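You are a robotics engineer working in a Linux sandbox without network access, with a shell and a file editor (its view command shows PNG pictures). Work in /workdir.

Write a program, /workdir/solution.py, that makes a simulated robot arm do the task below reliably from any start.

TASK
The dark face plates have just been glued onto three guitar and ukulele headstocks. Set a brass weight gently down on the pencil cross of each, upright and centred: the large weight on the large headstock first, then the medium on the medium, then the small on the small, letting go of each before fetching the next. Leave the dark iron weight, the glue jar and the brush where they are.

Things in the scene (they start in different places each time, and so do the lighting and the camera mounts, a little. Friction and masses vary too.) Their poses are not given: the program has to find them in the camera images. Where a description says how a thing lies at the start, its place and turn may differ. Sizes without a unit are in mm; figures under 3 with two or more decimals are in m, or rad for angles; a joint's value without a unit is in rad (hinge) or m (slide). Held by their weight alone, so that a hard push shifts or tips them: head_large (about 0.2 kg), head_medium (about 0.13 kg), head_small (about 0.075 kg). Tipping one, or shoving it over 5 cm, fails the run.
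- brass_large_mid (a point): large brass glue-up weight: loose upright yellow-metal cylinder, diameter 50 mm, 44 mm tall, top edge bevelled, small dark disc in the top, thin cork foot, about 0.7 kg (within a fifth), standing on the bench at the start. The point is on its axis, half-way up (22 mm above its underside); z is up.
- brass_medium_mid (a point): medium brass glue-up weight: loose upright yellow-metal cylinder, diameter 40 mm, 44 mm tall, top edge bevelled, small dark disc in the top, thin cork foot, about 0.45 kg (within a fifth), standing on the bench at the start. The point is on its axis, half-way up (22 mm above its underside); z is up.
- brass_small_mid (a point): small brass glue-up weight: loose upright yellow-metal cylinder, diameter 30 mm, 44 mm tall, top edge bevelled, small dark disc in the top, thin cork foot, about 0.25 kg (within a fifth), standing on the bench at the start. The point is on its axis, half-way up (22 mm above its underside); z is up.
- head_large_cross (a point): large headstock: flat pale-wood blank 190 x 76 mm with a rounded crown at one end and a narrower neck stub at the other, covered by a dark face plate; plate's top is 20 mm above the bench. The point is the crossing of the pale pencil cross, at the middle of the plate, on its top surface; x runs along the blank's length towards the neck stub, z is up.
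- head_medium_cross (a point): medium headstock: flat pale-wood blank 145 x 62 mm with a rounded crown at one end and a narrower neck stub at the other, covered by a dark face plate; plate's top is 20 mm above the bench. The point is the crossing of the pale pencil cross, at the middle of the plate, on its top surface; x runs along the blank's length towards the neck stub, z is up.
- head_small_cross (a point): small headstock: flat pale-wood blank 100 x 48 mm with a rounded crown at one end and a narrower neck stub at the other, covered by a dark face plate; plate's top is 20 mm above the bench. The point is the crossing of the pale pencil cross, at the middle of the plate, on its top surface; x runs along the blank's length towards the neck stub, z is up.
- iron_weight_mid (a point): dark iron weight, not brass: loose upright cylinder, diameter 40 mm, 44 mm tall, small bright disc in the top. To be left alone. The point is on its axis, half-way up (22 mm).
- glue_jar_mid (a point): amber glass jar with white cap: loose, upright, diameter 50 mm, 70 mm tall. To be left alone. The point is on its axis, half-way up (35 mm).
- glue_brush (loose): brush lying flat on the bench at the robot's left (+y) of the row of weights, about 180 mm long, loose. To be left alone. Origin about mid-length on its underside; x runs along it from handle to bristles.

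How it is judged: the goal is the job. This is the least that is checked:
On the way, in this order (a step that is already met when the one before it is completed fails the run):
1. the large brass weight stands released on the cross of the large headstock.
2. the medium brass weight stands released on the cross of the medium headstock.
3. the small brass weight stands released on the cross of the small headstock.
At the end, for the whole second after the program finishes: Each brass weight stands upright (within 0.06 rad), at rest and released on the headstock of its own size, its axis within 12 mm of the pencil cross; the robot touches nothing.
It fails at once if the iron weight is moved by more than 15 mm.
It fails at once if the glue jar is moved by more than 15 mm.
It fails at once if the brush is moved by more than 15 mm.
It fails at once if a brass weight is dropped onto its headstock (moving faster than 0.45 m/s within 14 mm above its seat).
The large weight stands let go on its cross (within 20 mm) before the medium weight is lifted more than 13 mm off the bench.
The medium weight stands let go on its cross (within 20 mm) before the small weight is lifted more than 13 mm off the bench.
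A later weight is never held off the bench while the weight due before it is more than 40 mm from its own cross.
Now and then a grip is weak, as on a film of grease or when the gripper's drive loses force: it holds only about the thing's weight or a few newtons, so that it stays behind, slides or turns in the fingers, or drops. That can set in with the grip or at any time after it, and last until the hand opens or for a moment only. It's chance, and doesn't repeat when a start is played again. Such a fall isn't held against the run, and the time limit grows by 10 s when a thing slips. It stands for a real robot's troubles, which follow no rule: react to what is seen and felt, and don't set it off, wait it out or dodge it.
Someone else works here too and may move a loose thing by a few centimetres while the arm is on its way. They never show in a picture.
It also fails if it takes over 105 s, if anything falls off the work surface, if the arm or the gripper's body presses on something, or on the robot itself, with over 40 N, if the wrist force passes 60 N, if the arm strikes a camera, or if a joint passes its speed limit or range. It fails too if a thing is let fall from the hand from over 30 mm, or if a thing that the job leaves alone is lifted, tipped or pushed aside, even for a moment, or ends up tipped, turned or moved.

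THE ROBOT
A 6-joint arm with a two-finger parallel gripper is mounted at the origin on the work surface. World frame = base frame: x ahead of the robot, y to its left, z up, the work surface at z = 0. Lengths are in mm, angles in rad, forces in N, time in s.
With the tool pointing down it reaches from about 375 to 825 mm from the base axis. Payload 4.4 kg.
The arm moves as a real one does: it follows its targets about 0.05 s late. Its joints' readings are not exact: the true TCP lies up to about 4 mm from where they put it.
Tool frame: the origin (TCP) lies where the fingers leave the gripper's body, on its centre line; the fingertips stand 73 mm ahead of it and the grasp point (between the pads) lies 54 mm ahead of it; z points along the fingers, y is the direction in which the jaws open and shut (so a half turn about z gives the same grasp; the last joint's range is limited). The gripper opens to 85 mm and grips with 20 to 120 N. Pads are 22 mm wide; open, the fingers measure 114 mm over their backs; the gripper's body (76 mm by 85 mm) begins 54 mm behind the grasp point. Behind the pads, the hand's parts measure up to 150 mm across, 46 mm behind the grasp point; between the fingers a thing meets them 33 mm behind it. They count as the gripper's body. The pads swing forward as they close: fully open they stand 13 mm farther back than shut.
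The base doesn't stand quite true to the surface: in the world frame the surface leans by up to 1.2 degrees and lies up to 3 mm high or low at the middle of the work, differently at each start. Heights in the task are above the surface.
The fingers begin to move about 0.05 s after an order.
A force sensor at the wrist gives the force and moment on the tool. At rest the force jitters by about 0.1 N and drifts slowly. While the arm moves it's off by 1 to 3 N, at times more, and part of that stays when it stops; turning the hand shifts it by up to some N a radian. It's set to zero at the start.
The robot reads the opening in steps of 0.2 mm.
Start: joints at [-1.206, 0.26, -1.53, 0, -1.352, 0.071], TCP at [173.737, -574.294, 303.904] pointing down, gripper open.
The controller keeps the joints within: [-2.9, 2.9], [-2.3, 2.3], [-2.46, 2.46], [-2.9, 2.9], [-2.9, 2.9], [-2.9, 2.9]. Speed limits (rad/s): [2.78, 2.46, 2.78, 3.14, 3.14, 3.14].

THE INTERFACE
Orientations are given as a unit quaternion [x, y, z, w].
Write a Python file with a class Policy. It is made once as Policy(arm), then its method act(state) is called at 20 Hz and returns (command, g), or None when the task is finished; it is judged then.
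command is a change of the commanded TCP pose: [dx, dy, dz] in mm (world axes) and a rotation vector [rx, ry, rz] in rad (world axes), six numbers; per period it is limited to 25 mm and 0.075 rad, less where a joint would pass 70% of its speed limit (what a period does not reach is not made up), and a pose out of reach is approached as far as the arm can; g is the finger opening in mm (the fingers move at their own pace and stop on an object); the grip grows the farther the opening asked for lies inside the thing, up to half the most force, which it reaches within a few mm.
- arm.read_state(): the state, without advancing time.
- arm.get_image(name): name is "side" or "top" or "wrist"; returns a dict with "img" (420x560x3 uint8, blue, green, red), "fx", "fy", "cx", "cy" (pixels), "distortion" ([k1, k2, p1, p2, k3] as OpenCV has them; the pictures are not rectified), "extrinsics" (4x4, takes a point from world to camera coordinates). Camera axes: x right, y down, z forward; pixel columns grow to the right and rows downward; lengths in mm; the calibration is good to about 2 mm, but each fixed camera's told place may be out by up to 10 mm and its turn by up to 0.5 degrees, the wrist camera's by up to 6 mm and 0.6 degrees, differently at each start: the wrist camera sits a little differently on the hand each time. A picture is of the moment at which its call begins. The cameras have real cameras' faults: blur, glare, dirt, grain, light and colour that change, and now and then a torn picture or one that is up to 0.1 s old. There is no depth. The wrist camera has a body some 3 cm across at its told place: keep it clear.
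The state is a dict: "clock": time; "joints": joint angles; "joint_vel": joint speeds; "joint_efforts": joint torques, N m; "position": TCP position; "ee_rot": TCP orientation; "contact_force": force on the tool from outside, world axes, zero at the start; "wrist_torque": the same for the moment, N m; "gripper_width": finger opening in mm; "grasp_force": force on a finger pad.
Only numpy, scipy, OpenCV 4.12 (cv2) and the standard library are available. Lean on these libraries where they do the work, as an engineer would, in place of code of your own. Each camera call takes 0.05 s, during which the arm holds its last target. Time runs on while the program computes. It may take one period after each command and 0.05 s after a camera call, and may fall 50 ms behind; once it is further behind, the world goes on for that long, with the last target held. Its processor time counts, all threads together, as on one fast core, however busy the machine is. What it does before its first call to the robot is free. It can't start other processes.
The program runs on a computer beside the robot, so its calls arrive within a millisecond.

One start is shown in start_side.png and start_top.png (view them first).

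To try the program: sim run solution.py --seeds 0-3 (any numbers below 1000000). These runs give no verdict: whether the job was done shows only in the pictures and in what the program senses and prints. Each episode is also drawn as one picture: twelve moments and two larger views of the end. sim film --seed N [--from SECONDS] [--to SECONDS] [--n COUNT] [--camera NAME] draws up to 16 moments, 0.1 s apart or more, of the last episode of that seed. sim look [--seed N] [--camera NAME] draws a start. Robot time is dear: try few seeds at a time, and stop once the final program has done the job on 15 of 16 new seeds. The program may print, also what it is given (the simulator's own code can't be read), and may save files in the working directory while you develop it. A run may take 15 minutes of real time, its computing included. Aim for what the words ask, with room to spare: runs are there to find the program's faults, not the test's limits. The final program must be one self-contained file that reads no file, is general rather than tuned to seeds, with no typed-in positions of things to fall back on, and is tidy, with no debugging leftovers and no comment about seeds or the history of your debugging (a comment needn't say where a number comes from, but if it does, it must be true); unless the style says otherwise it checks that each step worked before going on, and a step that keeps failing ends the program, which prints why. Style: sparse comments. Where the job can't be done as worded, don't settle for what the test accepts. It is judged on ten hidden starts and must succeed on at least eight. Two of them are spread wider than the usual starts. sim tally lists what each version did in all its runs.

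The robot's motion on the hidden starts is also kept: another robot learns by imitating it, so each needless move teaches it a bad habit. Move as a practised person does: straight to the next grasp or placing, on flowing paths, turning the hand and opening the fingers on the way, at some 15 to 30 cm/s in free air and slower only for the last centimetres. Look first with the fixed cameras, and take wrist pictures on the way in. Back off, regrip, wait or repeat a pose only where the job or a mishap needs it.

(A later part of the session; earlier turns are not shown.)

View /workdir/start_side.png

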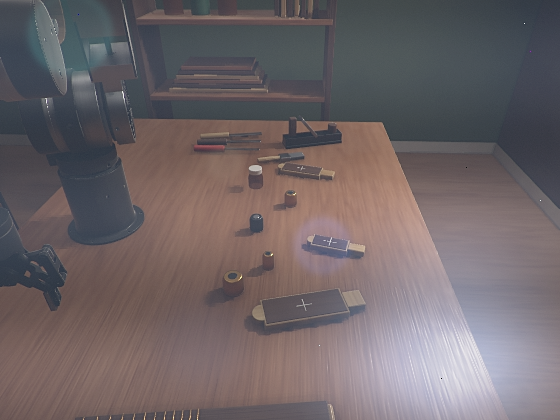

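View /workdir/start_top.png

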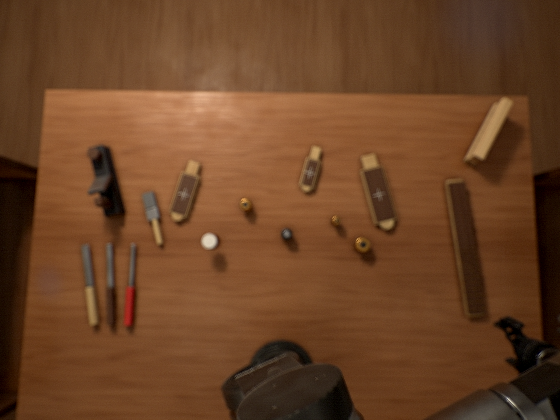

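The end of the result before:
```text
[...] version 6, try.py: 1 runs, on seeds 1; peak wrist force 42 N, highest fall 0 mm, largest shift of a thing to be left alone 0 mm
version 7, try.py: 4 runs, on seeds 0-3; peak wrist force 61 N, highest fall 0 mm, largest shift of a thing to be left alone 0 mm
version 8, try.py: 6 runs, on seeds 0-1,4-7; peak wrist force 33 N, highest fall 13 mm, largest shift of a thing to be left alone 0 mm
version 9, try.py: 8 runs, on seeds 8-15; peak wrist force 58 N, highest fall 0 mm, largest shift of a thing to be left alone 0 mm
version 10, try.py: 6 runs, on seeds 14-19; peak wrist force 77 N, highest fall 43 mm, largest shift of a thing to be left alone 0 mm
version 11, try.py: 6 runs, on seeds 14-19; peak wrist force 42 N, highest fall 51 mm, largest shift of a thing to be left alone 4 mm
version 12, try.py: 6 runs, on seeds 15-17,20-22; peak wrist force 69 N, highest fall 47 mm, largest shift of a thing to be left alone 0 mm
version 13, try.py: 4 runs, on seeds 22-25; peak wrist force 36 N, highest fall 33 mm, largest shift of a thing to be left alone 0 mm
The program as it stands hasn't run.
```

```bash
cd /workdir && python3 -m pyflakes solution.py 2>&1 | head; sim run solution.py --seeds 100-103
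```

```text
seed 100: ran (21.57 s, 0.42 s of it while the program computed)
  peaks (forces smoothed over 0.04 s; joint_speed as a share of its limit): {'wrist_N': 36.87, 'joint_speed': 0.3}
  printed:
    All three weights stand on their crosses.
seed 101: ran (22.21 s, 0.41 s of it while the program computed)
  peaks (forces smoothed over 0.04 s; joint_speed as a share of its limit): {'wrist_N': 35.35, 'joint_speed': 0.32}
  printed:
    All three weights stand on their crosses.
seed 102: ran (20.17 s, 0.42 s of it while the program computed)
  peaks (forces smoothed over 0.04 s; joint_speed as a share of its limit): {'wrist_N': 31.19, 'joint_speed': 0.3}; upsets: ['brass_large was moved 26 mm at 3.5 s']
  printed:
    All three weights stand on their crosses.
seed 103: ran (20.46 s, 0.41 s of it while the program computed)
  peaks (forces smoothed over 0.04 s; joint_speed as a share of its limit): {'wrist_N': 32.24, 'joint_speed': 0.41}; upsets: ['brass_large was moved 18 mm at 1.3 s']
  printed:
    All three weights stand on their crosses.
seed 100 drawn, picture: /workdir/pics/film_85_100.png
seed 101 drawn, picture: /workdir/pics/film_85_101.png
seed 102 drawn, picture: /workdir/pics/film_85_102.png
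seed 103 drawn, picture: /workdir/pics/film_85_103.png
4 run
```

View /workdir/pics/film_85_100.png

View /workdir/pics/film_85_102.png

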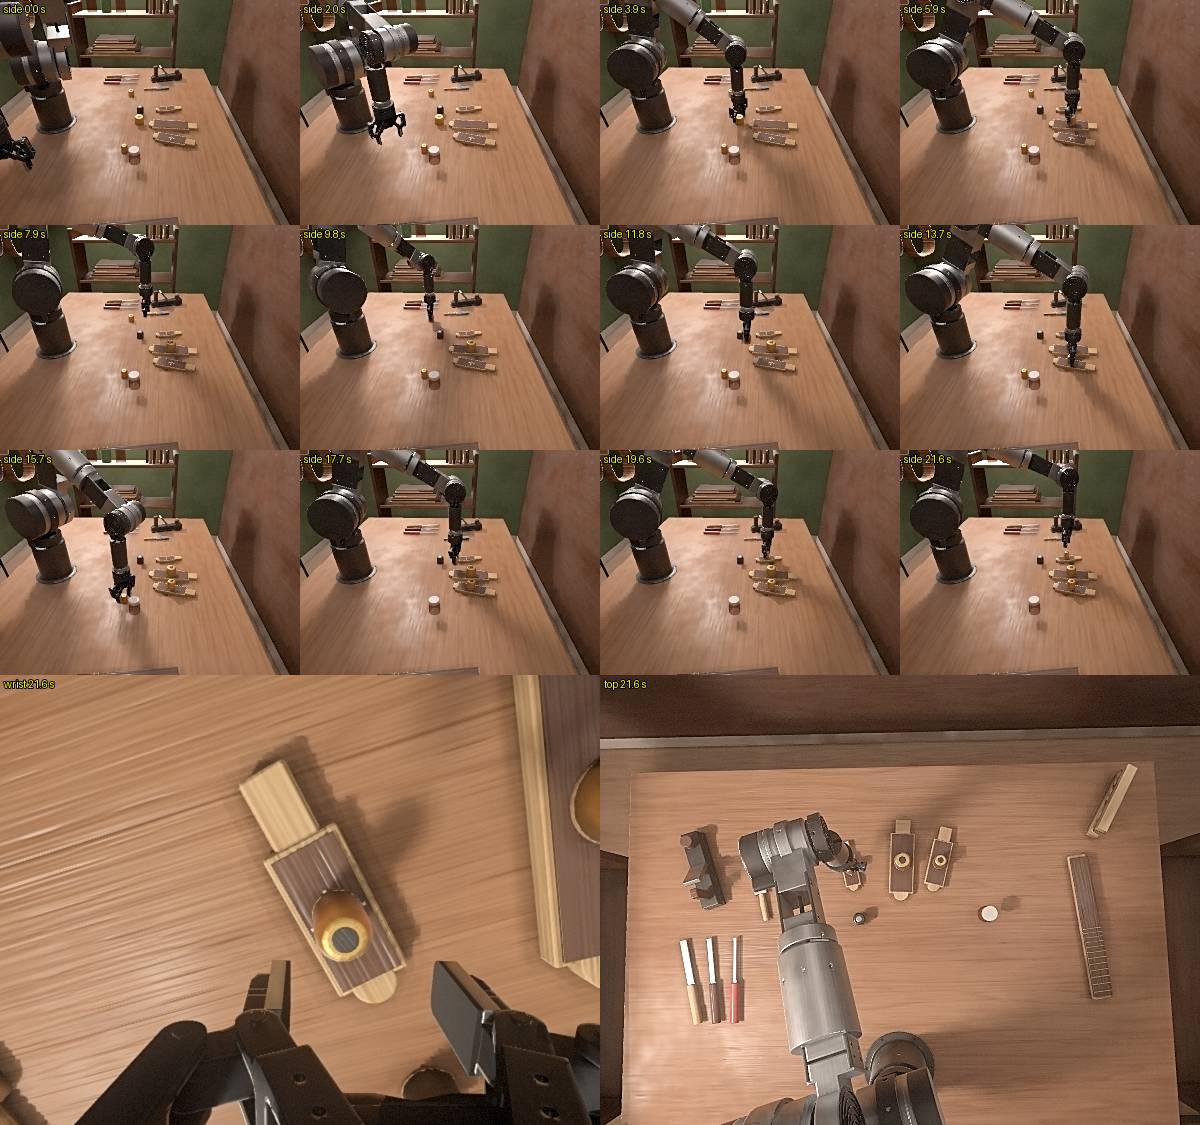

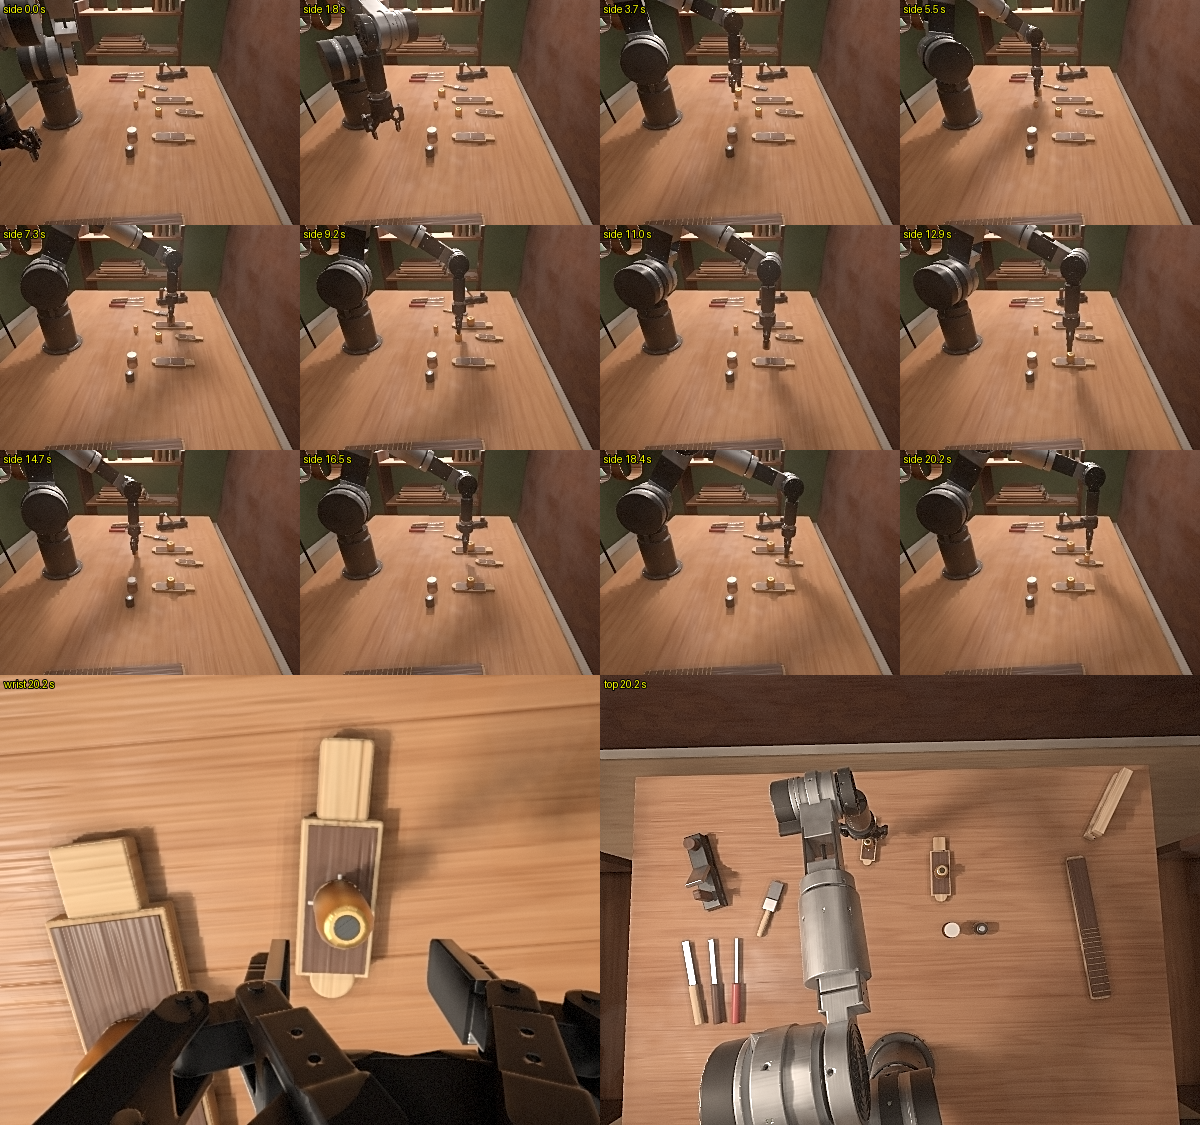

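```bash
cd /workdir && sim run solution.py --seeds 104-109
```

```text
seed 104: ran (21.27 s, 0.47 s of it while the program computed)
  peaks (forces smoothed over 0.04 s; joint_speed as a share of its limit): {'wrist_N': 36.1, 'joint_speed': 0.43}
  printed:
    All three weights stand on their crosses.
seed 105: ran (19.42 s, 0.42 s of it while the program computed)
  peaks (forces smoothed over 0.04 s; joint_speed as a share of its limit): {'wrist_N': 32.95, 'joint_speed': 0.53}; upsets: ['brass_large was moved 29 mm at 2.1 s']
  printed:
    All three weights stand on their crosses.
seed 106: ran (20.54 s, 0.49 s of it while the program computed)
  peaks (forces smoothed over 0.04 s; joint_speed as a share of its limit): {'wrist_N': 42.62, 'joint_speed': 0.28}
  printed:
    All three weights stand on their crosses.
seed 107: ran (22.11 s, 0.46 s of it while the program computed)
  peaks (forces smoothed over 0.04 s; joint_speed as a share of its limit): {'wrist_N': 34.39, 'joint_speed': 0.31}
  printed:
    All three weights stand on their crosses.
seed 108: ran (19.83 s, 0.38 s of it while the program computed)
  peaks (forces smoothed over 0.04 s; joint_speed as a share of its limit): {'wrist_N': 35.91, 'joint_speed': 0.31}; upsets: ['brass_large was moved 27 mm at 2.0 s']
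  printed:
    All three weights stand on their crosses.
seed 109: ran (20.15 s, 0.4 s of it while the program computed)
  peaks (forces smoothed over 0.04 s; joint_speed as a share of its limit): {'wrist_N': 36.53, 'joint_speed': 0.34}
  printed:
    All three weights stand on their crosses.
seed 104 drawn, picture: /workdir/pics/film_91_104.png
seed 105 drawn, picture: /workdir/pics/film_91_105.png
seed 106 drawn, picture: /workdir/pics/film_91_106.png
seed 107 drawn, picture: /workdir/pics/film_91_107.png
seed 108 drawn, picture: /workdir/pics/film_91_108.png
seed 109 drawn, picture: /workdir/pics/film_91_109.png
6 run
```

```bash
cd /workdir && sim run solution.py --seeds 110-115
```

```text
seed 110: ran (19.12 s, 0.23 s of it while the program computed)
  peaks (forces smoothed over 0.04 s; joint_speed as a share of its limit): {'wrist_N': 32.74, 'joint_speed': 0.38}
  printed:
    All three weights stand on their crosses.
seed 111: ran (19.94 s, 0.44 s of it while the program computed)
  peaks (forces smoothed over 0.04 s; joint_speed as a share of its limit): {'wrist_N': 27.65, 'joint_speed': 0.4}
  printed:
    All three weights stand on their crosses.
seed 112: ran (18.69 s, 0.59 s of it while the program computed)
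  peaks (forces smoothed over 0.04 s; joint_speed as a share of its limit): {'wrist_N': 34.94, 'joint_speed': 0.33}
  printed:
    All three weights stand on their crosses.
seed 113: ran (18.84 s, 0.44 s of it while the program computed)
  peaks (forces smoothed over 0.04 s; joint_speed as a share of its limit): {'wrist_N': 36.94, 'joint_speed': 0.26}
  printed:
    All three weights stand on their crosses.
seed 114: ran (21.05 s, 0.4 s of it while the program computed)
  peaks (forces smoothed over 0.04 s; joint_speed as a share of its limit): {'wrist_N': 30.61, 'joint_speed': 0.3}
  printed:
    All three weights stand on their crosses.
seed 115: ran (23.24 s, 0.49 s of it while the program computed)
  peaks (forces smoothed over 0.04 s; joint_speed as a share of its limit): {'wrist_N': 33.52, 'joint_speed': 0.58}
  printed:
    All three weights stand on their crosses.
seed 110 drawn, picture: /workdir/pics/film_97_110.png
seed 111 drawn, picture: /workdir/pics/film_97_111.png
seed 112 drawn, picture: /workdir/pics/film_97_112.png
seed 113 drawn, picture: /workdir/pics/film_97_113.png
seed 114 drawn, picture: /workdir/pics/film_97_114.png
seed 115 drawn, picture: /workdir/pics/film_97_115.png
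6 run
```

```bash
cd /workdir && python3 -c "
import cv2,glob,numpy as np
fs=sorted(glob.glob('pics/film_*_1[01][0-9].png'),key=lambda f:f[-7:])
print(len(fs))
for k in range(2):
    t=[]
    for f in fs[8*k:8*k+8]:
        im=cv2.imread(f)
        w=cv2.resize(im[675:,:600],(320,240),interpolation=cv2.INTER_AREA)
        s=cv2.resize(im[520:630,1010:1130],(262,240),interpolation=cv2.INTER_CUBIC)
        p=cv2.resize(im[780:970,760:1050],(366,240),interpolation=cv2.INTER_CUBIC)
        x=np.hstack([w,s,p]); cv2.putText(x,f[-7:-4],(4,40),0,0.8,(0,255,0),2); t.append(x)
    cv2.imwrite(f'pics/ends{k}.png',np.vstack([np.hstack(t[i:i+2]) for i in range(0,8,2)]))
"; sim tally | tail -3
```

View /workdir/pics/ends0.png

View /workdir/pics/ends1.png

```text
16
version 12, try.py: 6 runs, on seeds 15-17,20-22; peak wrist force 69 N, highest fall 47 mm, largest shift of a thing to be left alone 0 mm
version 13, try.py: 4 runs, on seeds 22-25; peak wrist force 36 N, highest fall 33 mm, largest shift of a thing to be left alone 0 mm
version 14, solution.py as it stands: 16 runs, on seeds 100-115; peak wrist force 43 N, highest fall 0 mm, largest shift of a thing to be left alone 0 mm
```

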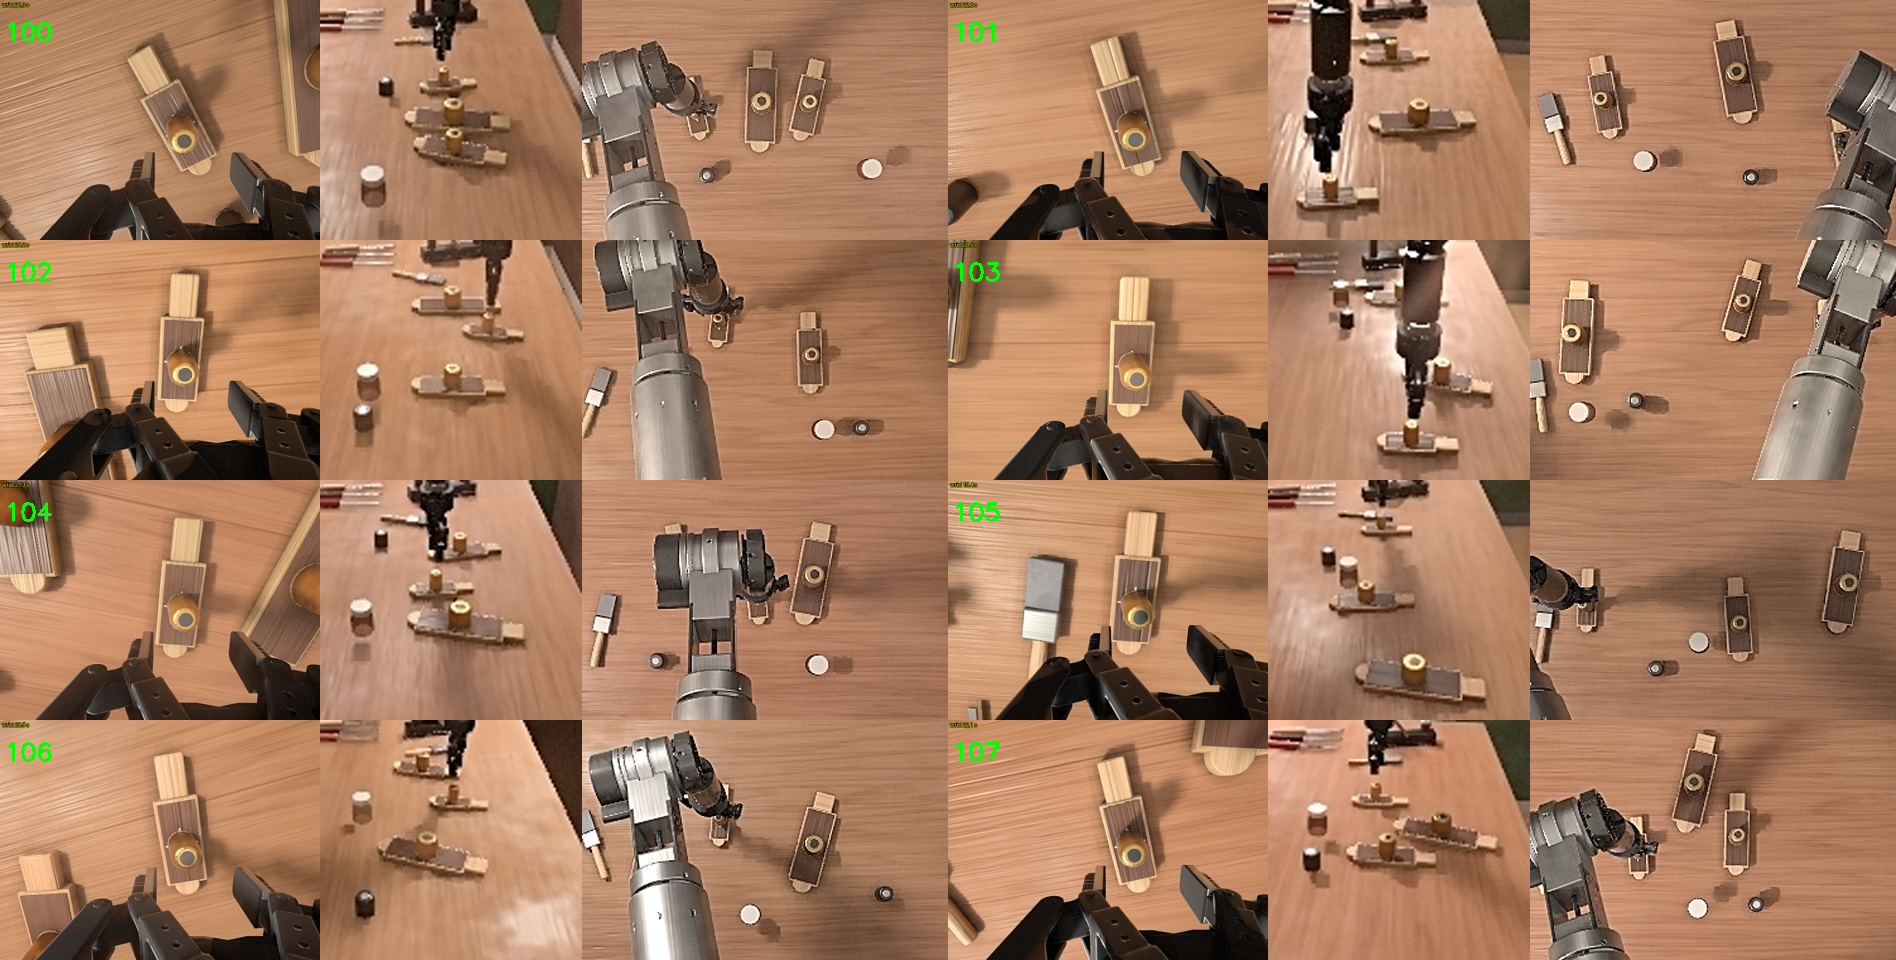

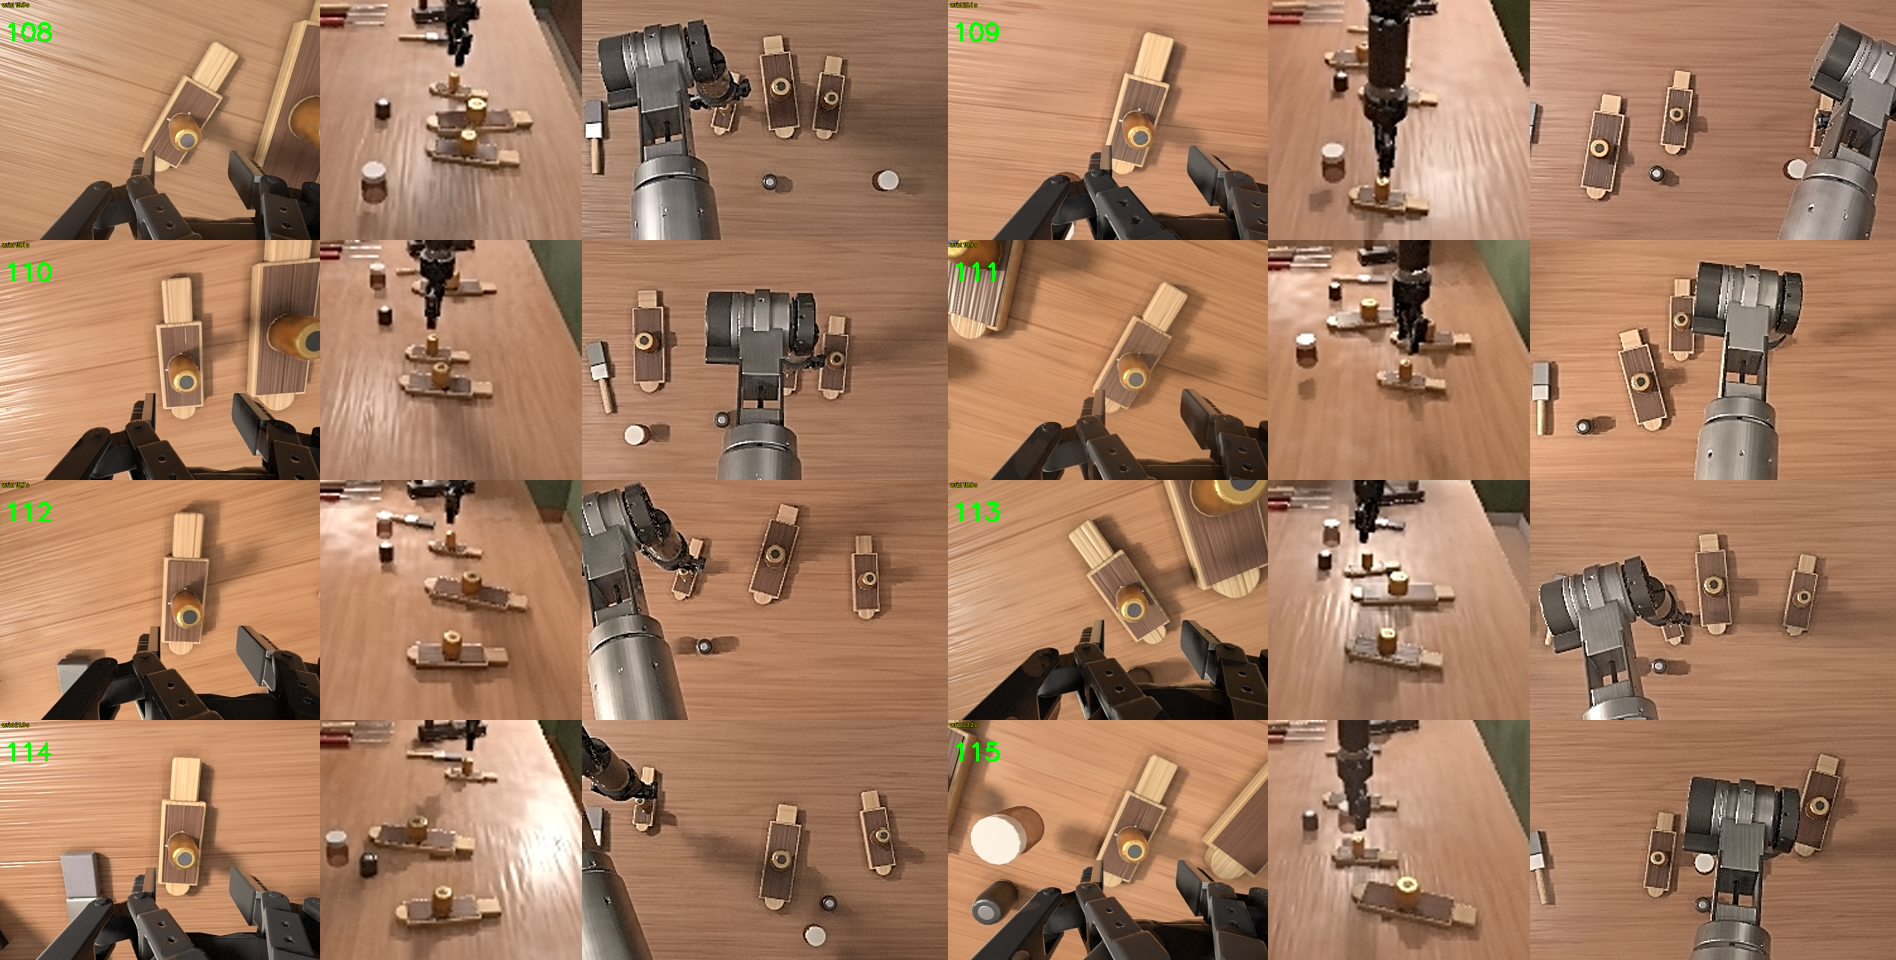

